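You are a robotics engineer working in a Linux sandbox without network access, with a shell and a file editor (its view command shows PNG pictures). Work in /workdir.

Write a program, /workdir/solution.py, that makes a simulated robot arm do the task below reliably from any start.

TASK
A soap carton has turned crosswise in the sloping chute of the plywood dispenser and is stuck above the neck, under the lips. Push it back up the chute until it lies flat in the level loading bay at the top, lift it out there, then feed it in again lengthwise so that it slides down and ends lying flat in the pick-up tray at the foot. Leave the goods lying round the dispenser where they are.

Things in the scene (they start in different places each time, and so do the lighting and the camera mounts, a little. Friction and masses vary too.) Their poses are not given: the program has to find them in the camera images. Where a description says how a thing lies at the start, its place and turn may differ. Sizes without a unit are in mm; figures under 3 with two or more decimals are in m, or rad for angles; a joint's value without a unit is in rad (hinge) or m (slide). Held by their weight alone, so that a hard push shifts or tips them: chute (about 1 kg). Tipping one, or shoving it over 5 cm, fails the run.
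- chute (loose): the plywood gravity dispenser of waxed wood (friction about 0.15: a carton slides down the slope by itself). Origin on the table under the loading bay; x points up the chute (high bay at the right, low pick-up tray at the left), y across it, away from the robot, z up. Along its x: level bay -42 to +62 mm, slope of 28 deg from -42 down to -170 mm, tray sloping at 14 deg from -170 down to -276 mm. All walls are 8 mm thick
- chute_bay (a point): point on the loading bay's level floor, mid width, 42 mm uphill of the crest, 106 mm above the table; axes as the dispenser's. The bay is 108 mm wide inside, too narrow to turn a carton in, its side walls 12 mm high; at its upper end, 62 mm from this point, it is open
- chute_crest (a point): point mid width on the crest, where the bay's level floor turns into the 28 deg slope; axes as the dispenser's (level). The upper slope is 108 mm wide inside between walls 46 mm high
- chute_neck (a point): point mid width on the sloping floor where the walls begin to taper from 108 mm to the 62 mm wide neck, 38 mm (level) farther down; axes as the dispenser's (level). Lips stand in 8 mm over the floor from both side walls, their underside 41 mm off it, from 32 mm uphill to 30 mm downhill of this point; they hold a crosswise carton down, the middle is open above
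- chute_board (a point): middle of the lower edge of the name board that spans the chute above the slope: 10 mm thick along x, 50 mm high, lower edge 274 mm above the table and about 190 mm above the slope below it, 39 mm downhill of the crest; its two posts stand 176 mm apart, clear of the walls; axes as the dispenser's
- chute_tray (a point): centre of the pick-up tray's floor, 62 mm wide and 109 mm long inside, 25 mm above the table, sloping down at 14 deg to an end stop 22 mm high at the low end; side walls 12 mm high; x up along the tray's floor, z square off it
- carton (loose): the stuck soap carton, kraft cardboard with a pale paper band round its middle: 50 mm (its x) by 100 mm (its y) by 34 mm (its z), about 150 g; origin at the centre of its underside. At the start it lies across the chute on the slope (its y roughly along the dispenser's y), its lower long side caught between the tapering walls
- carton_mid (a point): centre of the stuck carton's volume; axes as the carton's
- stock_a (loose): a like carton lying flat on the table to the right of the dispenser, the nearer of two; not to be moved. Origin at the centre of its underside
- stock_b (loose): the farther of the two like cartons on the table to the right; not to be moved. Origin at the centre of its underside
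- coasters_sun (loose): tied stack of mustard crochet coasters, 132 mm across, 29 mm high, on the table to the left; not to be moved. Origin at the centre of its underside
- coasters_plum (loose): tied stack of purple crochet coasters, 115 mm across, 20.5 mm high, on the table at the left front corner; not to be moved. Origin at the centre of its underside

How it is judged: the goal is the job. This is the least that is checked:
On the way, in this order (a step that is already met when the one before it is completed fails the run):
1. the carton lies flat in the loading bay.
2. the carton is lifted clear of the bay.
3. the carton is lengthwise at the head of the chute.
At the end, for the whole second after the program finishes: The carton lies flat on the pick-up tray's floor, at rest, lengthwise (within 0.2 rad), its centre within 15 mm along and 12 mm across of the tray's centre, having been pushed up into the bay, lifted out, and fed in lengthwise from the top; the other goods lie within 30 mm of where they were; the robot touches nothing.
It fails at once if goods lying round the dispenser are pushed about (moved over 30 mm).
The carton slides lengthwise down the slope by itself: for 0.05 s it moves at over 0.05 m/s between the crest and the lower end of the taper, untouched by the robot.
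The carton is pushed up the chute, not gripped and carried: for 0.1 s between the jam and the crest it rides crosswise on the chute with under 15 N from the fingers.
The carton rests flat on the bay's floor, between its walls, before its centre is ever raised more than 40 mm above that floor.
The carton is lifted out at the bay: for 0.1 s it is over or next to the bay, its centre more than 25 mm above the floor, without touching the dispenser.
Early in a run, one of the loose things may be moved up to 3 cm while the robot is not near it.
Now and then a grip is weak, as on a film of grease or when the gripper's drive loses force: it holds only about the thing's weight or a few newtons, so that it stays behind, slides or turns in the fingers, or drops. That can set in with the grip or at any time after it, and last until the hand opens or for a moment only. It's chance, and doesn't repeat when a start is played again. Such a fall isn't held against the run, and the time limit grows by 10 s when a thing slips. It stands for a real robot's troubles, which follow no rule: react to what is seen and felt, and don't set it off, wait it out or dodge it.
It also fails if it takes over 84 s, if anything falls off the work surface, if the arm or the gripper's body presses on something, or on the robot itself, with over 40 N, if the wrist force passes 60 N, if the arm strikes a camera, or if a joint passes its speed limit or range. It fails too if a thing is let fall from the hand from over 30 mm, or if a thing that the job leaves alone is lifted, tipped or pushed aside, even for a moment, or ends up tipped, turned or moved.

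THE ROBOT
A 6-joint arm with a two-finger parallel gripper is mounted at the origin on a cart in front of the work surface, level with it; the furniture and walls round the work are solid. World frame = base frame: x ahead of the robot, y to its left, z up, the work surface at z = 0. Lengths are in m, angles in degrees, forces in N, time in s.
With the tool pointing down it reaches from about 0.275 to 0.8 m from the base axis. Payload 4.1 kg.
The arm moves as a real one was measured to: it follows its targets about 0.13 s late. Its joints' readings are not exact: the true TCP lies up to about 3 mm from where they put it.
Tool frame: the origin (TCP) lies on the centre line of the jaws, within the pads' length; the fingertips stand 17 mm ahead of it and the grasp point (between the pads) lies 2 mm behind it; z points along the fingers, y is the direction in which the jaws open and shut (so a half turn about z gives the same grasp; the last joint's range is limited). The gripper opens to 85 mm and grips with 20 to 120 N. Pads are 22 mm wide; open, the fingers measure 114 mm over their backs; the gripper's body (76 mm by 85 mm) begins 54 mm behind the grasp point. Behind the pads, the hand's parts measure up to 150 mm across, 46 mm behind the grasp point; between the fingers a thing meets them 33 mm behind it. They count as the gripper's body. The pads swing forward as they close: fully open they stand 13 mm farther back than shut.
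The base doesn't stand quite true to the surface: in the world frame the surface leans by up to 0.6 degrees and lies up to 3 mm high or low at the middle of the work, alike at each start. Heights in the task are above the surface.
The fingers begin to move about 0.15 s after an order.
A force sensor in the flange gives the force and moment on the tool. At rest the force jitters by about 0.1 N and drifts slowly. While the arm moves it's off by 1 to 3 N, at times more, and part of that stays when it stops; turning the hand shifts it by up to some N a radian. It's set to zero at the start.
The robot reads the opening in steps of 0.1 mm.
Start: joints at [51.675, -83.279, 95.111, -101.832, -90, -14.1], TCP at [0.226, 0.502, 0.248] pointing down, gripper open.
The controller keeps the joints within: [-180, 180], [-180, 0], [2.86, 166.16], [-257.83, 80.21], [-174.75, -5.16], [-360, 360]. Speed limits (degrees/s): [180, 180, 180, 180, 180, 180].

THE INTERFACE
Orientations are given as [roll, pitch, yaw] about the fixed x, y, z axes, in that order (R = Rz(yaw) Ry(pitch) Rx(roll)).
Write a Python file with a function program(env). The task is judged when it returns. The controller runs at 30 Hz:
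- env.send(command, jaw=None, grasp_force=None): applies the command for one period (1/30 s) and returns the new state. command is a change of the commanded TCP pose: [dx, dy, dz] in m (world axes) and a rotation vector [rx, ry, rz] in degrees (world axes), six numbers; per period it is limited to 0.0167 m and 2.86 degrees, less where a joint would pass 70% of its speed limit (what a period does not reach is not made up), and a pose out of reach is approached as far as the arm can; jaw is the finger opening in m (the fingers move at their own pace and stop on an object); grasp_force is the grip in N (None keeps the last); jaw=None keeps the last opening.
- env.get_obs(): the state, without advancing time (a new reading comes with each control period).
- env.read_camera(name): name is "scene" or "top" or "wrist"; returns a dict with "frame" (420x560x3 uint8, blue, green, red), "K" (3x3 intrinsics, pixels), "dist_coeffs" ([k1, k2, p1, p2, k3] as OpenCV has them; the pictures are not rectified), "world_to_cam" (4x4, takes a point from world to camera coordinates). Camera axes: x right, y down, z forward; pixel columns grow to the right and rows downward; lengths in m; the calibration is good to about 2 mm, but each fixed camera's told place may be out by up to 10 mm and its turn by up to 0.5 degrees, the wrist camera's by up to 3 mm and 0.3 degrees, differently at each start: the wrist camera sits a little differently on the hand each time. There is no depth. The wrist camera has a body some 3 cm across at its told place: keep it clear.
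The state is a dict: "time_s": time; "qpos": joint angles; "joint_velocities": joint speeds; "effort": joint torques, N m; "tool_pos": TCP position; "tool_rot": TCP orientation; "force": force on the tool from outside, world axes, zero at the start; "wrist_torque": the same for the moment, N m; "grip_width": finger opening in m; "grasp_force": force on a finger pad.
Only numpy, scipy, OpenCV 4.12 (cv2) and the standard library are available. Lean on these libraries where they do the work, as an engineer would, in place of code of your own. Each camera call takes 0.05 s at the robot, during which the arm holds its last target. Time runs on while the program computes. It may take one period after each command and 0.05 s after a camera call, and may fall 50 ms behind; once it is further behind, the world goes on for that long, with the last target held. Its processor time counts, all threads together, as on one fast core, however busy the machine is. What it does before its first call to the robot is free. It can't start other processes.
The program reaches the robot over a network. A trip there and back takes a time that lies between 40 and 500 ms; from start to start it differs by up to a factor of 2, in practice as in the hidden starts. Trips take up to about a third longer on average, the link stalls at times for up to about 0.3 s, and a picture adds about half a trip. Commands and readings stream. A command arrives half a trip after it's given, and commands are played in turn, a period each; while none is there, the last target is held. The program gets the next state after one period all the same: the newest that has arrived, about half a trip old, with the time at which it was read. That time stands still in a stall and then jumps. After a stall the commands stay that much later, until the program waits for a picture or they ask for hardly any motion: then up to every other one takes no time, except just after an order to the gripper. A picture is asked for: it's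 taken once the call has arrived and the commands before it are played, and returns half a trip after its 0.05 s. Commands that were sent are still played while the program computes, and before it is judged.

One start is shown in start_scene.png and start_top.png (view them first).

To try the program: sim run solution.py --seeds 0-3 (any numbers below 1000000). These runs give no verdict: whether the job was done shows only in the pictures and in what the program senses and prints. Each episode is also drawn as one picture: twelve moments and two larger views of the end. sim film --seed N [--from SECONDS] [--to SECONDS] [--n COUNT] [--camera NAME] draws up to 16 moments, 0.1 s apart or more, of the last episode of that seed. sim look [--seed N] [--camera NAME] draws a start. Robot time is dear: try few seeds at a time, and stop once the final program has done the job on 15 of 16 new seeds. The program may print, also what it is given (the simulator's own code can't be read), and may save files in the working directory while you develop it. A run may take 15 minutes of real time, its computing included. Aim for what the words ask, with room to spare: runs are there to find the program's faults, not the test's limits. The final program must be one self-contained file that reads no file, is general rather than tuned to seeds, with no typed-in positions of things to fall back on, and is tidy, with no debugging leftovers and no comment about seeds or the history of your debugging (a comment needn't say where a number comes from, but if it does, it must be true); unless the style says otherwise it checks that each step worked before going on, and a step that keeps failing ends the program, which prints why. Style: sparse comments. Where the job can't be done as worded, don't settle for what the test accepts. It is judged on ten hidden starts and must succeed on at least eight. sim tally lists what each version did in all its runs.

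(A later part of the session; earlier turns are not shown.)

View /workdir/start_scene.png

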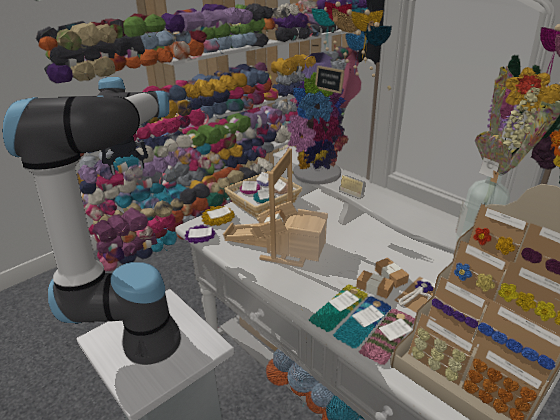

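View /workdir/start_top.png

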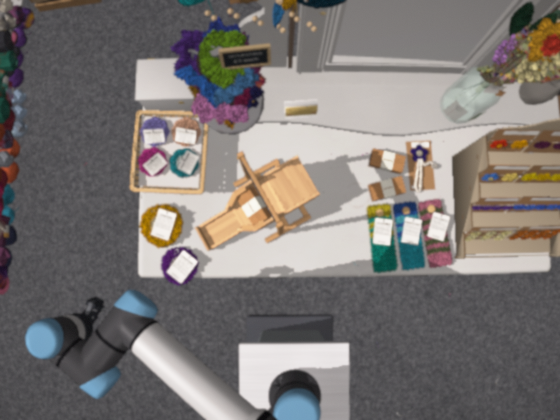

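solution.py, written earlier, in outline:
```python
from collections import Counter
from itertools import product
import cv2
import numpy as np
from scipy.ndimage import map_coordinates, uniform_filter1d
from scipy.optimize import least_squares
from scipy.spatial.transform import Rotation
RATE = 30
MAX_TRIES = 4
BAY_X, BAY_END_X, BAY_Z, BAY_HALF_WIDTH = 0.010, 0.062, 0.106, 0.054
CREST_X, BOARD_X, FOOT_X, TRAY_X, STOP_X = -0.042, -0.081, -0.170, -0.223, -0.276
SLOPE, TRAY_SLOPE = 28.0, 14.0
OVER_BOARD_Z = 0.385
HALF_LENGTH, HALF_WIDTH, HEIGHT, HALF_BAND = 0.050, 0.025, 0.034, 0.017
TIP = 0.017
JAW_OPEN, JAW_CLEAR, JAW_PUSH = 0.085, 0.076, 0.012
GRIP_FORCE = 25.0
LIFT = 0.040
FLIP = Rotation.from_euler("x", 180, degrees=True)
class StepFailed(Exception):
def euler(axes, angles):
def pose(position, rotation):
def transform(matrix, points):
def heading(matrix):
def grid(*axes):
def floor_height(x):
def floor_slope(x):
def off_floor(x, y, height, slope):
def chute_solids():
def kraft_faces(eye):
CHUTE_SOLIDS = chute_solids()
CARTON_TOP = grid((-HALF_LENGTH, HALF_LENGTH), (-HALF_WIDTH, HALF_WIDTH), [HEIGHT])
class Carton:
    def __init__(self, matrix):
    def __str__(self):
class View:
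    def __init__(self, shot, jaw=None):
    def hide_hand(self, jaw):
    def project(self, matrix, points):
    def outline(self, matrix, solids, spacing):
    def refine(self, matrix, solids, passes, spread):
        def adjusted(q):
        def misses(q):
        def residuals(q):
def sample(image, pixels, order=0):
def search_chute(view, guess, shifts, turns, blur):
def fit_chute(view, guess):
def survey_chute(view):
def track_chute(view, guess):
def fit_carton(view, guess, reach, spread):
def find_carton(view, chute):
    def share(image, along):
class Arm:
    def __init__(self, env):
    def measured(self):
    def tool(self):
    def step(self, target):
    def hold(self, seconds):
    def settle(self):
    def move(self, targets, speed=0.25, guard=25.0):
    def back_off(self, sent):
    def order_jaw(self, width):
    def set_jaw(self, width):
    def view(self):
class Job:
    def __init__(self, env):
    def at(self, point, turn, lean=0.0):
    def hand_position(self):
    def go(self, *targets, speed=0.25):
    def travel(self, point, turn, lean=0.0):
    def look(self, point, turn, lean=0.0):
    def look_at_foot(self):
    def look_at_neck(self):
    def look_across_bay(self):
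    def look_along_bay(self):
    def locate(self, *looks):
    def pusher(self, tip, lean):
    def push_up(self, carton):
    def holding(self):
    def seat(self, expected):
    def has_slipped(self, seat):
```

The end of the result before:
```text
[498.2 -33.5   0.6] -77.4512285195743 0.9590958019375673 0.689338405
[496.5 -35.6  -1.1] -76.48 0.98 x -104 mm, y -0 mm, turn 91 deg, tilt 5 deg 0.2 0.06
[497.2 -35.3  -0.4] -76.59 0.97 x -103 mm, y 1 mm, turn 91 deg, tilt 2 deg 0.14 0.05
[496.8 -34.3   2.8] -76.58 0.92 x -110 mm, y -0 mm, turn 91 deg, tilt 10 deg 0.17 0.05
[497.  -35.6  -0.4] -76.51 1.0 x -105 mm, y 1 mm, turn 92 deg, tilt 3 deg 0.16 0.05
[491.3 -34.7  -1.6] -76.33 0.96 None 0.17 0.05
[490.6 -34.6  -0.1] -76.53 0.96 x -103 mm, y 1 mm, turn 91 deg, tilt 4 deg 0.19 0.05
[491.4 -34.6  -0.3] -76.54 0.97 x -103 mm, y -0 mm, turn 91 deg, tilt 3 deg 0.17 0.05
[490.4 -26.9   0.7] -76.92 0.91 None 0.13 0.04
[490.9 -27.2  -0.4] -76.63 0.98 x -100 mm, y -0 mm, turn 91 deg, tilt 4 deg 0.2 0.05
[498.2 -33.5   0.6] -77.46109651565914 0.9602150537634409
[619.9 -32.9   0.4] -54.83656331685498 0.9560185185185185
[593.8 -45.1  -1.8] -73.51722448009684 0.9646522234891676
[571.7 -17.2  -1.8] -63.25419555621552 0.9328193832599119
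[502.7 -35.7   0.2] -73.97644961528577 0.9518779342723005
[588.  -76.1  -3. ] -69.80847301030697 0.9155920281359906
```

```bash
cd /workdir; cat > tail.py <<'E'

import pickle as _pk
_program=program
class _Env:
    def __init__(s,e): s.e=e; s.log=[]; s.shots=[]
    def get_obs(s): return s.e.get_obs()
    def send(s,*a,**k):
        o=s.e.send(*a,**k); s.log.append(o); return o
    def read_camera(s,n):
        c=s.e.read_camera(n); s.shots.append((c,s.e.get_obs())); return c
def _t(): return '[%.1f]'%_E.get_obs()['time_s']
def _wrap(name,fmt):
    f=globals()[name]
    def g(*a,**k):
        r=f(*a,**k); print('   ',_t(),name,fmt(r)); return r
    globals()[name]=g
_pf=lambda r:f'{np.round(r[0][:3,3]*1000,1)} {heading(r[0]):.1f} m={r[1]:.2f}'
for _n in('survey_chute','track_chute','fit_carton'): _wrap(_n,_pf)
_mv=Arm.move
def _move(s,t,speed=.25,guard=25.):
    n=len(_E.log); r=_mv(s,t,speed,guard); F=np.array([o['force'] for o in _E.log[n:]])
    pk=np.linalg.norm(F-F[:3].mean(0),axis=1).max()
    if not r or pk>.6*guard: print('   ',_t(),'move',r,'guard',guard,'peak %.1f'%pk)
    return r
Arm.move=_move
def program(env):
    global _E
    _E=_Env(env)
    try: _program(_E)
    finally:
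        k='%08x'%(int(_E.shots[0][0]['frame'].sum())); print('rec',k)
        _pk.dump((_E.shots,_E.log),open(f'/workdir/d/{k}.pkl','wb'))
E
cat solution.py tail.py > dev.py; sim run dev.py --seeds 0
```

```text
seed 0: ran (48.07 s, 0.88 s of it while the program computed)
  peaks (forces smoothed over 0.04 s; joint_speed as a share of its limit): {'wrist_N': 9.19, 'joint_speed': 0.36}
  printed:
        [0.7] survey_chute [498.2 -33.5   0.6] -77.5 m=0.96
        [3.2] track_chute [ 4.968e+02 -3.560e+01 -4.000e-01] -76.7 m=0.98
        [3.3] fit_carton [471.8  68.   71.7] 14.2 m=0.68
    push_up: carton at x -106 mm, y -0 mm, turn 92 deg, tilt 5 deg
        [4.7] track_chute [496.9 -35.    1. ] -76.7 m=0.93
        [4.8] fit_carton [472.9  67.6  77.2] 14.3 m=0.63
        [17.7] track_chute [498.3 -50.6  -0.8] -64.9 m=0.96
        [17.8] fit_carton [493.4 -45.2 105.5] 17.2 m=0.93
    lift_and_turn: carton at x -7 mm, y -2 mm, turn 82 deg, tilt 1 deg
        [21.4] fit_carton [494.6 -48.1 106.8] 17.9 m=1.00
        [22.9] fit_carton [494.6 -47.8 146.3] 17.9 m=1.00
        [25.1] fit_carton [497.3 -56.3 145.8] -63.8 m=1.00
        [30.4] move True guard 4 peak 11.1
        [34.8] track_chute [496.7 -44.2  -0.5] -64.5 m=0.96
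        [34.8] fit_carton [498.4 -56.4 104.6] -64.7 m=0.98
    feed: carton at x 11 mm, y -3 mm, turn -0 deg, tilt 1 deg
        [46.7] track_chute [504.1 -49.5   1.1] -65.0 m=0.97
        [46.7] fit_carton [402.4 161.6  26.6] -64.4 m=0.82
    stopped: the carton has not settled in the tray: x -234 mm, y -3 mm, turn 1 deg, tilt 9 deg
    rec 04e55653
seed 0 drawn, picture: /workdir/pics/film_3_0.png
1 run
```

```bash
cd /workdir; sim film --seed 0 --from 6 --to 17 --n 12; cat > lg.py <<'E'
import pickle,sys,numpy as np
from solution import *
np.set_printoptions(precision=1,suppress=True,linewidth=150)
S,L=pickle.load(open(f'd/{sys.argv[1]}.pkl','rb'))
ch,_=survey_chute(View(S[0][0]))
for c,o in S[1:]:
    if o['time_s']<float(sys.argv[2])+.5 and o['grip_width']>.08: ch,_=track_chute(View(c,.085),ch)
for o in L[::int(sys.argv[4])]:
    if float(sys.argv[2])<o['time_s']<float(sys.argv[3]): print('%.2f'%o['time_s'],transform(np.linalg.inv(ch),o['tool_pos'])*1000,ch[:3,:3].T@o['force'],round(o['grip_width']*1000,1),round(o['grasp_force'],1))
E
python3 lg.py 04e55653 4.8 17 5;python3 lg.py 04e55653 18 46 8; cat > sh.py <<'E'
import pickle,sys,cv2,numpy as np
S,L=pickle.load(open(f'd/{sys.argv[1]}.pkl','rb'))
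im=[s[0]['frame'] for s in S[1:]]
while len(im)%3: im.append(im[0]*0)
cv2.imwrite('m.png',np.vstack([np.hstack(im[i:i+3]) for i in range(0,len(im),3)]))
E
python3 sh.py 04e55653
```

View /workdir/m.png

View /workdir/pics/film_3_0.png

```text
picture: /workdir/pics/part_0_0.png
4.87 [-189.3   -0.5  168.8] [ 0.  -4.2 -1.2] 85.0 0.0
5.03 [-189.3   -0.5  168.8] [ 0.  -4.1 -1.5] 85.0 0.0
5.21 [-189.3   -0.4  167.5] [ 1.3 -4.4 -1.5] 62.3 0.0
5.37 [-190.1   -0.3  157.8] [ 0.7 -4.3 -0.7] 38.3 0.0
5.53 [-192.2   -0.3  140.1] [ 0.8 -3.8 -3.2] 12.7 0.0
5.71 [-193.7   -0.2  130.2] [ 2.  -3.4 -3.7] 12.0 0.0
5.88 [-193.7   -0.   129.1] [ 1.  -3.8 -3.4] 12.0 0.0
6.03 [-193.7   -0.   129.1] [ 0.9 -3.7 -3.6] 12.0 0.0
6.21 [-193.6    0.   129.1] [ 1.  -3.9 -3.7] 12.0 0.0
6.37 [-192.9    0.   127.7] [ 1.  -3.9 -3.3] 12.0 0.0
6.54 [-190.5   -0.   123.1] [ 1.2 -4.7 -3.4] 12.0 0.0
6.71 [-187.4    0.   117.3] [ 0.6 -3.1 -3.3] 12.0 0.0
6.87 [-184.4    0.   111.8] [ 0.1 -4.1 -2.9] 12.0 0.0
7.03 [-181.3    0.   105.9] [ 2.2 -3.7 -3.8] 12.0 0.0
7.21 [-178.     0.    99.7] [ 0.4 -4.  -3.6] 12.0 0.0
7.38 [-174.9    0.    93.8] [ 0.9 -3.3 -3.3] 12.0 0.0
7.53 [-171.9    0.    88.2] [ 0.3 -3.2 -3.4] 12.0 0.0
7.71 [-168.9   -0.    82.7] [ 0.2 -3.9 -3.9] 12.0 0.0
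7.88 [-167.6   -0.    80.1] [ 0.6 -3.4 -3.5] 12.0 0.0
8.03 [-167.4   -0.    79.7] [ 1.1 -3.9 -3.4] 12.0 0.0
8.21 [-167.2   -0.    79.8] [ 0.6 -4.  -2.8] 12.0 0.0
8.38 [-165.1    0.    80.9] [ 1.3 -4.5 -4.2] 12.0 0.0
8.54 [-160.2    0.    83.4] [ 0.2 -3.6 -4.2] 12.0 0.0
8.71 [-154.4   -0.    86.5] [ 0.9 -4.1 -3.7] 12.0 0.4
8.88 [-148.5   -0.    89.5] [ 0.2 -4.3 -5.7] 12.0 0.3
9.04 [-142.6   -0.    92.6] [ 0.7 -4.6 -4.4] 12.0 0.3
9.20 [-137.    -0.    95.5] [ 1.4 -4.  -4.8] 12.0 0.3
9.38 [-130.8   -0.    98.8] [ 0.5 -3.7 -4.8] 12.0 0.3
9.53 [-125.1   -0.   101.7] [ 1.  -3.3 -5.3] 12.0 0.3
9.70 [-120.4   -0.   104.2] [ 1.  -3.9 -5.2] 12.0 0.3
9.87 [-114.8   -0.   107.1] [ 0.5 -4.5 -5.2] 12.0 0.3
10.04 [-108.6   -0.   110.3] [-0.6 -4.2 -5. ] 12.0 0.4
10.21 [-102.7    0.   113.5] [ 0.1 -4.8 -5.2] 12.0 0.4
10.38 [-96.8   0.  116.6] [ 0.2 -4.  -4.4] 12.0 0.4
10.53 [-91.2   0.  119.5] [ 0.9 -4.  -4.3] 12.0 0.2
10.70 [-85.2   0.  122.6] [ 1.7 -3.  -3.4] 12.0 0.0
10.87 [-79.3   0.  125.7] [ 1.3 -4.9 -4.6] 12.0 0.1
11.04 [-73.1   0.  128.9] [ 1.8 -3.9 -4.4] 12.0 0.1
11.20 [-67.5   0.  131.6] [ 0.3 -4.6 -5.6] 12.0 0.1
11.38 [-60.9   0.  133.3] [ 1.8 -4.4 -4.6] 12.0 0.1
11.54 [-54.3   0.  133.4] [ 1.4 -3.6 -5. ] 12.0 0.2
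11.71 [-47.7   0.1 133.3] [ 1.4 -3.4 -3.7] 12.0 0.2
11.87 [-41.5   0.  133.1] [ 1.1 -4.8 -4.6] 12.0 0.2
12.04 [-37.1   0.  133. ] [ 1.5 -4.1 -4.5] 12.0 0.2
12.20 [-36.1   0.  133. ] [ 1.1 -3.5 -4. ] 12.0 0.2
12.37 [-36.   0. 133.] [ 0.8 -3.6 -4.1] 12.0 0.2
12.53 [-38.   -0.1 134.6] [ 0.8 -3.5 -4.7] 12.0 0.0
12.70 [-50.8  -0.  145.6] [ 3.9 -4.4 -5.2] 12.0 0.0
12.88 [-75.2   0.3 166.8] [ 1.8 -4.7 -4.7] 12.0 0.0
13.04 [-100.2    0.4  188.6] [ 3.1 -3.3 -3.8] 12.0 0.0
13.21 [-125.4    0.4  210.5] [ 3.1 -3.6 -4.7] 12.0 0.0
13.37 [-149.3    0.4  231.3] [ 1.7 -3.6 -5.6] 12.0 0.0
13.54 [-175.4    0.4  254.1] [ 0.4 -3.7 -5.1] 12.0 0.0
13.70 [-193.     0.3  269.5] [ 1.9 -4.  -4.6] 12.0 0.0
13.88 [-199.5    0.1  275.1] [ 1.  -4.5 -4. ] 12.0 0.0
14.04 [-200.     0.   275.6] [ 1.1 -4.5 -4.4] 12.0 0.0
14.21 [-200.    -0.   275.6] [ 1.4 -4.5 -4.1] 19.1 0.0
14.38 [-200.1   -0.1  278.9] [ 2.4 -4.2 -4.9] 44.0 0.0
14.53 [-199.9   -0.3  292.7] [ 0.4 -3.4 -4.2] 67.2 0.0
14.70 [-199.6   -0.3  315.2] [ 0.4 -4.  -4.2] 85.0 0.0
14.87 [-199.5   -0.3  338.8] [ 0.7 -5.2 -4.5] 85.0 0.0
15.04 [-199.    -0.3  363.2] [-0.5 -5.7 -1.1] 85.0 0.0
15.21 [-190.4   -0.9  379.6] [-0.6 -4.3  0.3] 85.0 0.0
15.37 [-170.7   -2.6  384.1] [-0.  -2.5 -0.8] 85.0 0.0
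15.54 [-144.2   -5.1  384.4] [-0.1 -2.5 -0.3] 85.0 0.0
15.71 [-118.4   -7.5  384.3] [-0.3  1.1  1.4] 85.0 0.0
15.88 [-92.5  -9.9 384.3] [-0.3  1.3 -0.8] 85.0 0.0
16.03 [-67.9 -12.2 384.2] [0.8 2.7 0.2] 85.0 0.0
16.21 [-40.7 -14.8 384.1] [ 2.5  1.9 -1.3] 85.0 0.0
16.38 [-14.9 -17.1 383.9] [ 3.6  1.7 -0.3] 85.0 0.0
16.54 [  5.8 -19.1 376.9] [ 3.2  2.7 -0.8] 85.0 0.0
16.70 [ 13.5 -19.6 361.2] [2.2 2.2 1.1] 85.0 0.0
16.88 [ 15.4 -19.7 322. ] [4.5 3.9 0.9] 85.0 0.0
18.23 [ -4.4 -15.  217.2] [5.3 0.2 0.7] 76.1 0.0
18.49 [ -6.   -5.  185.7] [ 3.7  2.3 -0.6] 76.1 0.0
18.77 [ -6.5  -1.7 175.4] [ 3.4  1.5 -0.4] 76.1 0.0
19.03 [ -6.5  -1.6 175.3] [ 3.9  1.8 -0.4] 76.1 0.0
19.30 [ -6.5  -1.6 170.9] [ 3.3  1.1 -0. ] 76.1 0.0
19.56 [ -6.5  -1.6 160.9] [4.2 3.2 0.4] 76.1 0.0
19.83 [ -6.5  -1.6 150. ] [ 3.7  1.8 -0.6] 76.1 0.0
20.09 [ -6.5  -1.6 139.6] [ 4.   2.9 -0.2] 76.1 0.0
20.37 [ -6.6  -1.7 131.4] [4.7 1.3 0.5] 76.1 0.0
20.63 [ -6.5  -1.6 130.3] [ 4.7  2.8 -0.3] 76.1 0.0
20.89 [ -6.5  -1.6 130.3] [ 3.5  0.  13.3] 49.7 13.5
21.17 [ -6.4  -1.5 130.5] [3.7 2.5 1.7] 49.4 26.3
21.61 [ -6.4  -1.5 130.5] [3.7 2.4 1.5] 49.4 26.3
21.88 [ -6.6  -1.7 132.2] [ 4.2  2.7 -0.8] 49.4 26.1
22.14 [ -6.5  -1.6 144.3] [ 4.  3. -2.] 49.4 26.1
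22.41 [ -6.5  -1.6 160.2] [ 4.   2.6 -1.9] 49.4 26.1
22.68 [ -6.4  -1.6 169.7] [ 4.2  2.1 -2. ] 49.4 26.1
23.12 [ -6.5  -1.6 170.2] [ 3.9  2.7 -2.1] 49.4 26.1
23.38 [ -6.1  -1.6 170.2] [ 4.2  1.9 -1.8] 49.4 26.1
23.65 [ -4.1  -1.3 170.2] [ 5.4  0.8 -1.8] 49.4 26.1
23.93 [ -1.6  -0.9 170.1] [ 8.2  1.9 -1.8] 49.4 26.1
24.18 [  0.7  -0.6 170. ] [ 8.2  0.4 -0.9] 49.4 26.1
24.46 [  3.3  -0.2 170. ] [ 9.1 -2.4 -1.8] 49.4 26.1
24.72 [  4.9  -0.  169.9] [ 9.4 -3.7 -1.8] 49.4 26.1
25.16 [  5.    0.  169.9] [ 9.9 -2.5 -1.4] 49.4 26.1
25.43 [  5.    0.  169.8] [ 9.5 -2.3 -1.2] 49.4 26.1
25.70 [  5.    0.  166.4] [10.3 -3.   0. ] 49.4 26.1
25.97 [  5.    0.  159.9] [10.4 -2.5  0.1] 49.4 26.1
26.23 [  5.   -0.  153.5] [10.1 -2.8 -1.1] 49.4 26.1
26.49 [  5.   -0.  146.8] [10.  -2.2 -0.3] 49.4 26.1
26.76 [  5.   -0.  140.4] [11.1 -2.5 -1.8] 49.4 26.1
26.92 [  4.9  -0.  138.4] [10.3 -2.5 -1.3] 49.4 26.1
27.30 [  5.   -0.  137.9] [10.2 -2.  -1.3] 49.4 26.1
27.56 [  5.   -0.  137.1] [10.1 -2.2 -0.9] 49.4 26.1
27.83 [  5.   -0.  134.5] [ 9.2 -2.8 -1.2] 49.4 26.1
28.10 [  5.   -0.  131.8] [10.3 -1.9 -0.4] 49.4 26.1
28.36 [  5.2   0.2 130.6] [ 8.3 -3.4  8.3] 49.4 27.0
28.42 [  5.2   0.2 130.6] [ 7.9 -3.9  9. ] 49.4 27.0
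28.89 [  5.2   0.2 130.6] [ 8.4 -3.6  9. ] 49.4 27.1
29.17 [  5.2   0.2 130.6] [ 8.2 -4.1  8.8] 49.4 27.1
29.43 [  5.2   0.2 130.6] [ 7.8 -3.9  8.9] 49.4 27.1
29.69 [  5.2   0.2 130.6] [ 8.2 -3.9  8.9] 49.4 27.1
29.97 [  5.2   0.2 130.6] [ 7.9 -3.6  9.1] 49.4 27.1
30.15 [  5.2   0.2 130.6] [ 8.2 -4.2  9. ] 49.4 27.1
30.50 [  5.2   0.2 130.6] [ 8.1 -3.7  8.9] 49.4 27.1
30.77 [  5.  -0. 130.] [ 9.9 -2.3  0.7] 68.5 0.0
31.03 [  5.  -0. 130.] [ 9.8 -2.5  0.9] 75.9 0.0
31.29 [  4.9  -0.1 133.5] [ 9.2 -2.2 -1.9] 75.9 0.0
31.57 [  5.1   0.1 158.7] [10.2 -2.2  0.1] 75.9 0.0
31.83 [  5.2   0.1 174.3] [ 9.7 -1.5 -0.4] 75.9 0.0
32.10 [  5.1   0.1 175. ] [10.4 -1.7 -0.8] 75.9 0.0
32.36 [  5.1   0.1 175. ] [10.5 -1.3 -0.5] 75.9 0.0
32.62 [  5.1   0.1 175. ] [10.1 -1.9 -0.9] 75.9 0.0
32.90 [  5.1   0.1 175. ] [10.  -1.8 -0.4] 75.9 0.0
33.17 [  5.1   0.1 175. ] [10.6 -1.6 -0.4] 75.9 0.0
33.43 [  5.1   0.1 175. ] [10.7 -1.5 -0.1] 75.9 0.0
33.70 [  5.1   0.1 175. ] [10.5 -1.5 -0.2] 75.9 0.0
33.97 [  5.1   0.  175.3] [10.2 -2.4 -1.2] 84.8 0.0
34.23 [  7.6   0.1 198. ] [10.8 -2.5 -1. ] 85.0 0.0
34.50 [ 10.    0.1 219.4] [10.  -2.2  0.5] 85.0 0.0
35.01 [ 10.  -0. 220.] [10. -2.  0.] 85.0 0.0
35.28 [ 14.3  -0.  217.3] [ 8.2 -3.2  1.1] 57.4 0.0
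35.54 [ 51.5  -0.9 192.6] [10.9 -2.6  0.3] 24.0 0.0
35.82 [ 79.4  -2.  173.6] [ 9.7 -3.  -0.6] 24.0 0.0
36.08 [ 80.8  -2.  172.9] [ 9.8 -2.4  0.6] 24.0 0.0
36.35 [ 80.9  -1.9 172. ] [10.1 -3.5  0.5] 24.0 0.0
36.61 [ 80.8  -1.9 163.1] [ 9.6 -2.2 -0.6] 24.0 0.0
36.88 [ 80.7  -1.9 149.9] [10.3 -2.7  0.1] 24.0 0.0
37.14 [ 80.7  -1.8 137.4] [10.5 -2.6  0.9] 24.0 0.0
37.42 [ 80.6  -1.8 132.9] [10.4 -2.2  0.4] 24.0 0.0
37.67 [ 80.5  -1.8 132.9] [11.  -2.5  0.6] 24.0 0.0
37.94 [ 76.   -1.8 132.9] [10.2 -2.1  0.4] 24.0 0.0
38.22 [ 66.6  -1.9 132.9] [11.8 -2.2  0.1] 24.0 0.1
38.48 [ 57.6  -2.  133. ] [10.6 -1.9 -0.5] 24.0 0.1
38.75 [ 48.   -2.1 133. ] [10.8 -1.2 -1.1] 24.0 0.1
39.01 [ 38.9  -2.1 133.1] [10.7 -2.1 -0. ] 24.0 0.1
39.27 [ 29.6  -2.2 133.1] [10.9 -2.1 -0.7] 24.0 0.1
39.54 [ 20.3  -2.3 133.2] [10.9 -2.2 -0.4] 24.0 0.1
39.82 [ 10.7  -2.3 133.3] [10.8 -2.8  0.3] 24.0 0.2
40.08 [  1.6  -2.4 133.3] [ 9.7 -3.4 -0.8] 24.0 0.0
40.35 [ -5.1  -2.4 133.3] [10.5 -1.9 -0.4] 24.0 0.0
40.62 [ -5.7  -2.5 133.3] [ 9.8 -1.9  0. ] 24.0 0.0
40.88 [ -5.8  -2.5 133.3] [ 9.5 -1.8  0.3] 24.0 0.0
41.14 [ -5.9  -2.6 139.7] [ 9.6 -2.2 -1.6] 24.0 0.0
41.42 [ -5.4  -2.2 181.8] [10.6 -1.  -1. ] 24.0 0.0
41.67 [ -5.6  -2.3 193.1] [10.  -2.3 -1. ] 24.0 0.0
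41.95 [ -5.6  -2.4 193.4] [10.1 -2.2 -1.1] 32.4 0.0
42.22 [ -5.6  -2.4 214.6] [10.1  0.4 -0.6] 71.3 0.0
42.48 [ -5.2  -2.  276.8] [11.6 -3.2 -1.3] 85.0 0.0
42.75 [ -5.1  -1.8 343.3] [10.1 -2.3 -0.5] 85.0 0.0
43.02 [-12.9  -1.9 383. ] [10.2 -1.5  0.4] 85.0 0.0
43.28 [-31.5  -1.9 385.8] [10.6 -0.9  0.9] 85.0 0.0
43.54 [-50.1  -1.8 386. ] [ 8.  1. -1.] 85.0 0.0
43.82 [-69.9  -1.7 386. ] [6.9 2.8 0. ] 85.0 0.0
44.08 [-85.6  -1.7 386.1] [ 5.   1.8 -0.2] 85.0 0.0
44.35 [-100.6   -1.6  386. ] [ 3.2  0.4 -2. ] 85.0 0.0
44.62 [-119.7   -1.5  386.1] [ 3.2  1.8 -0.8] 85.0 0.0
44.88 [-138.3   -1.4  386.1] [ 0.8  1.3 -0.9] 85.0 0.0
45.14 [-157.5   -1.3  386.2] [-0.4 -2.3  0.9] 85.0 0.0
45.41 [-176.7   -1.2  386.2] [-1.1 -2.  -1.4] 85.0 0.0
45.68 [-196.    -1.   384.5] [-1.6 -4.7  0.8] 85.0 0.0
45.95 [-204.3   -0.8  346.9] [-0.  -5.3 -0.6] 85.0 0.0
```

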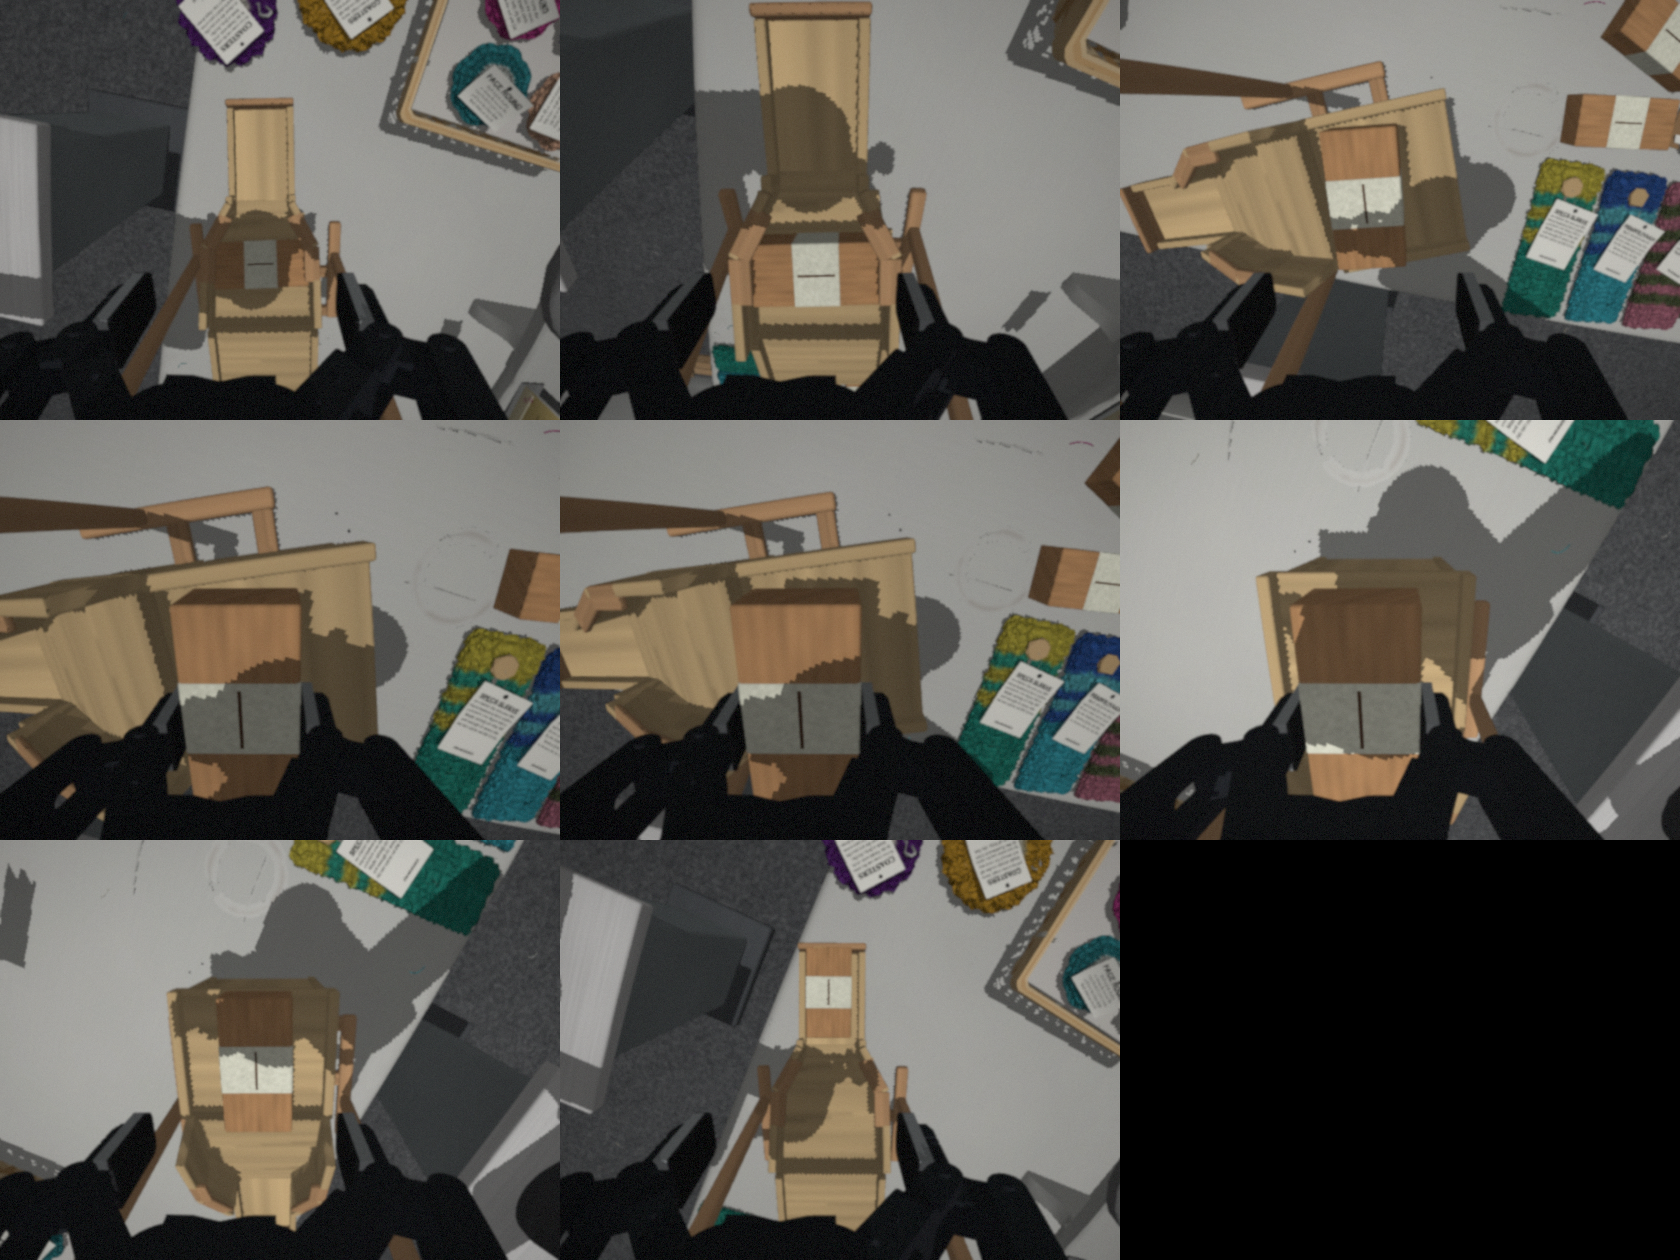

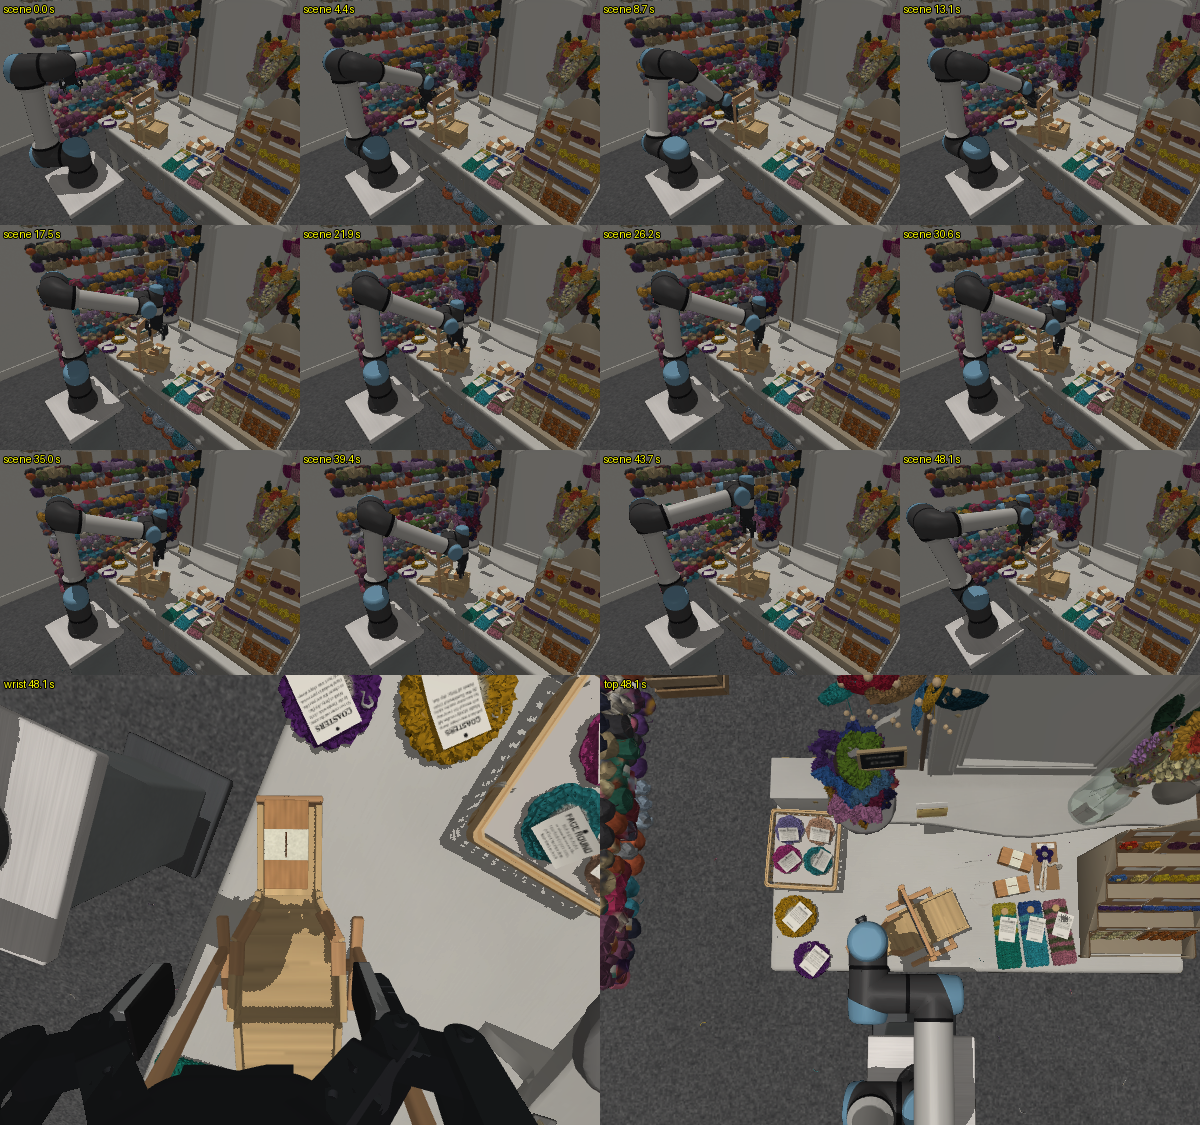

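```bash
cd /workdir; sim film --seed 0 --from 10 --to 12.5 --n 6 --camera top; ls -t pics | head -3; cat > kin.py <<'E'
import numpy as np,pickle
from solution import *
from scipy.spatial import cKDTree
d=[.1625,0,0,.1333,.0997,.0996];a=[0,-.425,-.3922,0,0,0];al=np.radians([90,0,0,90,-90,0])
def fk(q):
    T=np.diag([-1.,-1,1,1]);o=[]
    for i,t in enumerate(np.radians(q)):
        c,s,ca,sa=np.cos(t),np.sin(t),np.cos(al[i]),np.sin(al[i])
        T=T@np.array([[c,-s*ca,s*sa,a[i]*c],[s,c*ca,-c*sa,a[i]*s],[0,sa,ca,d[i]],[0,0,0,1]]);o.append(T)
    return o
if __name__=='__main__':
    S,L=pickle.load(open('d/04e55653.pkl','rb'))
    for o in L[::200]: print(transform(np.linalg.inv(fk(o['qpos'])[5]),o['tool_pos']))
    ch,_=survey_chute(View(S[0][0]))
    for o in L[::10]:
        if 10<o['time_s']<12.5: print(o['time_s'],o['qpos'].round(),[(transform(np.linalg.inv(ch),T[:3,3])*1000).round() for T in fk(o['qpos'])[2:]])
E
python3 kin.py; cp pics/$(ls -t pics | head -1) m.png
```

View /workdir/m.png

```text
picture: /workdir/pics/part_1_0.png
part_1_0.png
part_0_0.png
film_3_0.png
[-0.00065351 -0.00027165  0.15625899]
[ 8.83140892e-05 -1.48014776e-04  1.55867387e-01]
[-2.81767957e-05 -1.97330187e-04  1.55959633e-01]
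[-0.0004719  -0.00053272  0.15619782]
[-0.00060073  0.00038464  0.15619902]
[-0.0006129   0.00035649  0.15622977]
[-0.00058278  0.00040268  0.15624015]
10.2083 [  14.  -76.  122. -135. -136.  -89.] [array([-150., -102.,  292.]), array([-283., -105.,  292.]), array([-286.,   -6.,  291.]), array([-214.,   -5.,  222.])]
10.5333 [  13.  -76.  122. -136. -137.  -90.] [array([-144., -104.,  292.]), array([-277., -105.,  293.]), array([-278.,   -6.,  293.]), array([-205.,   -5.,  226.])]
10.8667 [  12.  -76.  122. -138. -138.  -92.] [array([-137., -106.,  293.]), array([-270., -105.,  293.]), array([-269.,   -6.,  296.]), array([-195.,   -4.,  229.])]
11.2 [  11.  -77.  123. -139. -140.  -94.] [array([-130., -109.,  293.]), array([-264., -105.,  293.]), array([-261.,   -5.,  298.]), array([-185.,   -4.,  233.])]
11.5417 [   9.  -77.  123. -141. -140.  -96.] [array([-121., -112.,  290.]), array([-254., -105.,  290.]), array([-249.,   -5.,  298.]), array([-173.,   -4.,  234.])]
11.8667 [   8.  -76.  124. -144. -140.  -98.] [array([-111., -115.,  287.]), array([-244., -104.,  287.]), array([-236.,   -5.,  298.]), array([-160.,   -4.,  234.])]
12.2 [   7.  -76.  124. -145. -140.  -99.] [array([-107., -116.,  285.]), array([-240., -104.,  285.]), array([-230.,   -5.,  298.]), array([-154.,   -4.,  234.])]
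```

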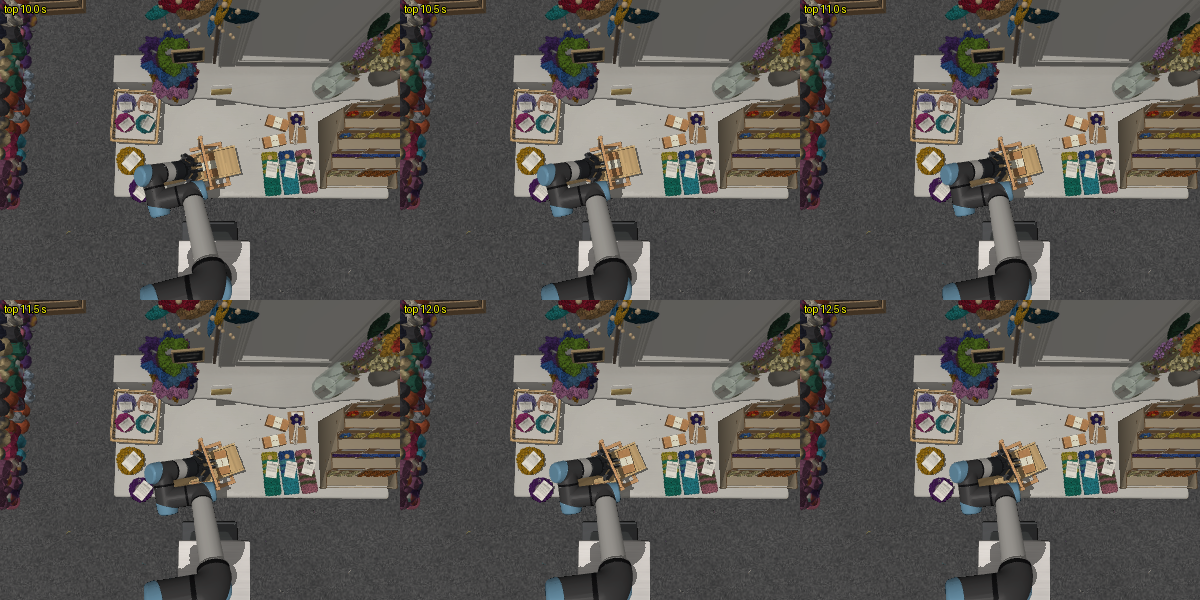

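```bash
cd /workdir; cat > clr.py <<'E'
from kin import *
def ik(T,q0):
    def r(q):
        F=fk(q)[5]; return np.r_[transform(F,[0,0,.156])-T[:3,3],.3*Rotation.from_matrix(F[:3,:3]@T[:3,:3].T).as_rotvec()]
    return least_squares(r,q0,method='lm').x
def cyl(A,B,r):
    u=(B-A)/np.linalg.norm(B-A);v=np.cross(u,[.3,.5,.8]);v/=np.linalg.norm(v);w=np.cross(u,v)
    t=np.linspace(0,6.28,28)[:,None];ring=np.cos(t)*v+np.sin(t)*w
    return np.vstack([p+r*ring for p in np.linspace(A,B,int(np.linalg.norm(B-A)/.008)+2)]+[p+k*r*ring for p in(A,B) for k in(.25,.5,.75)])
def armpts(q):
    F=fk(q);P=[T[:3,3] for T in F];Z=[T[:3,2] for T in F]
    return np.vstack([cyl(P[1]+.007*Z[1],P[2]+.007*Z[2],.04),cyl(P[2]-.056*Z[2],P[3],.041),cyl(P[3]-.058*Z[3],P[4],.041),cyl(P[4]-.058*Z[4],P[5]+.03*Z[5],.041)])
def handpts(gap):
    o=[]
    for s in np.arange(0,150,2.):
        y=np.interp(s,[0,38,46,82,95,115],[gap/2+8,gap/2+16,gap/2+30,62+gap/8,63+gap/8,43]);x=11 if s<38 else 14
        o.append(grid(np.linspace(-x,x,5),np.linspace(-y,y,25),[17-s]))
        if s>38:o.append(grid((-20,20),np.linspace(-20-gap/2,20+gap/2,9),[17-s]))
        if s>73:o.append(grid((-38,38),np.linspace(-43,43,15),[17-s]))
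    o.append(grid((60,100),(0,40),(-146,-106)))
    return np.vstack(o)/1000
W=[]
for x in np.arange(-.276,.062,.002):
    w=np.interp(x,[-.158,-.12],[.031,.054]);sl=float(floor_slope(x));h=.046 if sl==28 else .012
    W+=[off_floor(x,y,0,sl) for y in np.arange(-w,w,.003)]
    for s in(-1,1):
        W+=[off_floor(x,s*(w+t),k,sl) for t in(0,.004,.008) for k in np.linspace(0,h,16)]
        if -.15<x<-.088: W+=[off_floor(x,s*(w+t),k,sl) for t in(-.008,-.004,0,.008) for k in(.041,.048)]
W=np.vstack([W,grid((-.086,-.076),np.arange(-.09,.09,.004),np.linspace(.274,.324,12)),grid((-.088,-.074),(-.1,-.088,.088,.1),np.linspace(0,.326,80))])
tree=cKDTree(W)
CH=[pose([x,y,0],euler('z',h)) for x in(.46,.66) for y in(-.11,.04) for h in(-88,-66,-45)]
def clear(tip,R,gap=12):
    T=pose(tip+R.apply([0,0,TIP]),R*FLIP);o=[];q5=[]
    for ch in CH:
        q=ik(ch@T,[8,-76,120,-135,-130,-96]);q5.append(q[4])
        o.append(tree.query(transform(np.linalg.inv(ch),armpts(q)),distance_upper_bound=.099)[0].min())
    return np.minimum(np.array(o)*1000,99).round().astype(int),round(tree.query(transform(T,handpts(gap)))[0].min()*1000,1),round(min(q5))
if __name__=='__main__':
  for lean in(50,56,62,68):
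    for side in(-30,0,15,25,35):
        print(lean,side,*clear(np.array([-.030,0,.124]),euler('zyx',[180,-lean,side])))
E
python3 clr.py
```

```text
50 -30 [ 1  2 31  1  1  6  0  2 31  1  1 23] 0.4 -146
50 0 [ 1 29 38  1  2 36  0 25 38  1  1 38] 9.6 -140
50 15 [ 8 41 40  1 15 40  7 41 40  2 27 40] 3.6 -142
50 25 [29 35 34  1 35 34 29 35 34  2 35 34] 0.5 -144
50 35 [28 28 28  5 28 28 28 28 28 19 28 28] 0.4 -148
56 -30 [ 1 17 44  1  0 24  1 20 44  1  1 39] 0.5 -151
56 0 [ 1 26 54  1  1 34  1 25 54  1  1 49] 8.9 -146
56 15 [ 2 55 55  1  4 55  2 54 55  1 19 55] 1.8 -147
56 25 [15 47 47  1 22 47 16 47 47  1 36 47] 0.6 -149
56 35 [29 41 41  0 36 41 30 41 41  1 41 41] 0.3 -153
62 -30 [ 1 34 47  1  1 37  3 36 46  1  6 43] 0.3 -156
62 0 [ 1 27 65  0  2 33  1 27 65  1  5 49] 3.9 -152
62 15 [ 1 46 57  1  4 54  1 44 57  1  9 57] 1.2 -152
62 25 [ 1 50 50  1  8 50  3 50 50  2 22 50] 0.5 -155
62 35 [11 43 43  1 18 43 14 43 43  1 32 43] 0.3 -157
68 -30 [ 3 29 33  0  8 25  5 26 32  1 19 18] 0.1 -161
68 0 [ 1 31 51  1  6 35  3 32 52  1 16 48] 1.3 -158
68 15 [ 2 36 45  1  6 42  4 36 45  1 14 45] 0.6 -159
68 25 [ 2 40 39  1  6 40  4 40 40  2 13 40] 0.5 -160
68 35 [ 3 34 32  2  6 34  4 34 34  2 16 34] 0.4 -162
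```

```bash
cd /workdir; for s in $(seq 6 29); do sim look --seed $s --camera top >/dev/null; done; cat > rng.py <<'E'
import pickle
from solution import *
D=pickle.load(open('d/p1.pkl','rb'))
for i in range(8,32):
    c=dict(D[0][0]);c['frame']=cv2.imread(f'pics/look_{i}.png');ch,m=survey_chute(View(c));print(i-2,(ch[:2,3]*1000).round(),round(heading(ch)),round(m,2),np.median(c['frame'][130:260,330:360].reshape(-1,3),0))
E
python3 rng.py
```

```bash
cd /workdir; python3 - <<'E'
s=open('clr.py').read()
s=s[:s.index('CH=[')]+'''
def armclear(q,ch):
    F=fk(q);P=[T[:3,3] for T in F];Z=[T[:3,2] for T in F]
    seg=[(P[1]+.007*Z[1],P[2]+.007*Z[2]),(P[2]-.02*Z[2],P[3]),(P[3]-.02*Z[3],P[4]),(P[4]-.02*Z[4],P[5]+.02*Z[5])]
    return 1000*(tree.query(transform(np.linalg.inv(ch),np.vstack([np.linspace(a,b,60) for a,b in seg])))[0].min()-.04)
CH=[pose([x,y,0],euler('z',h)) for x,y,h in[(.48,-.05,-82),(.56,-.05,-82),(.64,-.1,-82),(.64,.02,-82),(.64,-.1,-70),(.64,-.1,-50),(.48,0,-50)]]
def clear(tip,R,gap=12):
    T=pose(tip+R.apply([0,0,TIP]),R*FLIP);o=[];q5=[]
    for ch in CH:
        q=ik(ch@T,[8,-76,120,-135,-130,-96]);q5.append(q[4]);o.append(armclear(q,ch))
    H=transform(T,handpts(gap));dd=tree.query(H)[0];far=handpts(gap)[:,2]<-.005
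    return np.round(o).astype(int),round(dd[~far].min()*1000,1),round(dd[far].min()*1000,1),round(min(q5))
if __name__=='__main__':
 for x in(-.044,-.062):
  for lean in(36,40,45,50,58,66):
    for side in(0,10,20):
        print(x,lean,side,*clear(np.array([x,side*.00015,.123]),euler('zyx',[180,-lean,side])))
'''
open('clr.py','w').write(s)
E
python3 clr.py
```

```text
6 [563. -29.] -66 0.97 [204. 200. 205.]
7 [615.  26.] -71 0.93 [191. 196. 201.]
8 [550.  -4.] -58 0.97 [221. 231. 228.]
9 [604. -16.] -60 0.97 [218. 223. 228.]
10 [569. -32.] -73 0.97 [204. 213. 223.]
11 [543. -85.] -77 0.95 [128. 171. 194.]
12 [530. -61.] -75 0.97 [216. 219. 223.]
13 [647. -83.] -54 0.95 [197. 203. 213.]
14 [570. -33.] -56 0.98 [208. 217. 224.]
15 [566.   8.] -76 1.0 [229. 227. 229.]
16 [557. -19.] -69 0.94 [224. 229. 230.]
17 [637. -41.] -58 0.91 [170. 186. 201.]
18 [554. -15.] -75 0.91 [192. 202. 210.]
19 [584.  15.] -75 0.98 [196. 202. 210.]
20 [524.  -7.] -65 0.99 [179. 186. 192.]
21 [602. -44.] -77 0.93 [208. 211. 217.]
22 [543.  -1.] -63 0.95 [228. 231. 232.]
23 [564. -32.] -76 0.98 [123. 147. 164.]
24 [ 646. -100.] -66 0.92 [196. 207. 213.]
25 [601. -61.] -64 0.99 [178. 189. 203.]
26 [611. -77.] -61 0.97 [206. 208. 213.]
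27 [589. -16.] -71 0.94 [194. 201. 207.]
28 [523.  15.] -75 0.97 [217. 217. 219.]
29 [575. -20.] -71 0.96 [195. 205. 216.]
```

```text
-0.044 36 0 [-25 -24 -17 -22  12  15  15] 14.4 16.8 -126
-0.044 36 10 [ 6  7 16 -5 16 16 16] 12.4 11.5 -126
-0.044 36 20 [19 19 19 19 19 19 19] 10.6 2.2 -126
-0.044 40 0 [-32 -30 -18 -31  14  26  26] 13.7 21.6 -130
-0.044 40 10 [  1   3  14 -11  27  27  27] 11.7 13.2 -130
-0.044 40 20 [30 30 30 19 30 30 30] 9.9 5.1 -131
-0.044 45 0 [-36 -33 -18 -38  18  39  39] 12.7 20.3 -135
-0.044 45 10 [ -6  -4   9 -17  40  40  40] 10.8 14.0 -135
-0.044 45 20 [20 22 35  9 43 43 43] 9.1 7.2 -136
-0.044 50 0 [-29 -27 -12 -35  24  52  50] 11.8 18.6 -140
-0.044 50 10 [-12  -8   8 -24  42  53  53] 9.9 12.6 -141
-0.044 50 20 [11 14 28  0 53 53 53] 8.2 6.0 -141
-0.044 58 0 [-11  -8   3 -15  35  70  55] 10.5 13.4 -148
-0.044 58 10 [ -8  -4  12 -16  44  65  65] 8.5 7.5 -149
-0.044 58 20 [ 4  8 23 -5 54 58 58] 6.8 3.5 -150
-0.044 66 0 [ 4  6 17  3 44 57 57] 9.2 4.3 -156
-0.044 66 10 [ 3  7 20  0 47 53 53] 7.4 5.7 -156
-0.044 66 20 [ 7 11 25  0 48 48 48] 5.5 1.1 -158
-0.062 36 0 [-25 -24 -17 -20  16  31  31] 22.9 26.8 -126
-0.062 36 10 [ 3  4 16 -9 32 32 32] 20.8 17.7 -126
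-0.062 36 20 [34 35 35 22 35 35 35] 19.0 12.5 -127
-0.062 40 0 [-35 -33 -18 -29  20  42  42] 22.1 27.3 -130
-0.062 40 10 [ -3  -1  13 -15  42  42  42] 20.1 21.3 -130
-0.062 40 20 [26 28 41 14 45 45 45] 18.3 15.0 -131
-0.062 45 0 [-27 -25 -11 -34  27  54  54] 21.2 25.7 -135
-0.062 45 10 [ -9  -5  11 -21  47  55  55] 19.2 19.6 -136
-0.062 45 20 [16 20 35  5 58 58 58] 17.4 12.3 -137
-0.062 50 0 [-14 -12   0 -19  35  67  58] 20.3 22.4 -140
-0.062 50 10 [ -8  -3  14 -18  49  68  68] 18.3 15.7 -141
-0.062 50 20 [11 16 32  1 66 68 68] 16.6 8.4 -142
-0.062 58 0 [ 4  6 17  2 47 77 66] 18.9 16.3 -148
-0.062 58 10 [ 4  8 23 -1 55 72 72] 16.9 9.8 -149
-0.062 58 20 [11 17 32  4 63 66 66] 15.2 4.3 -150
-0.062 66 0 [20 22 31 19 58 63 63] 17.6 10.4 -156
-0.062 66 10 [18 21 34 15 59 59 59] 15.7 5.8 -156
-0.062 66 20 [19 24 37 15 55 55 55] 14.0 1.2 -158
```

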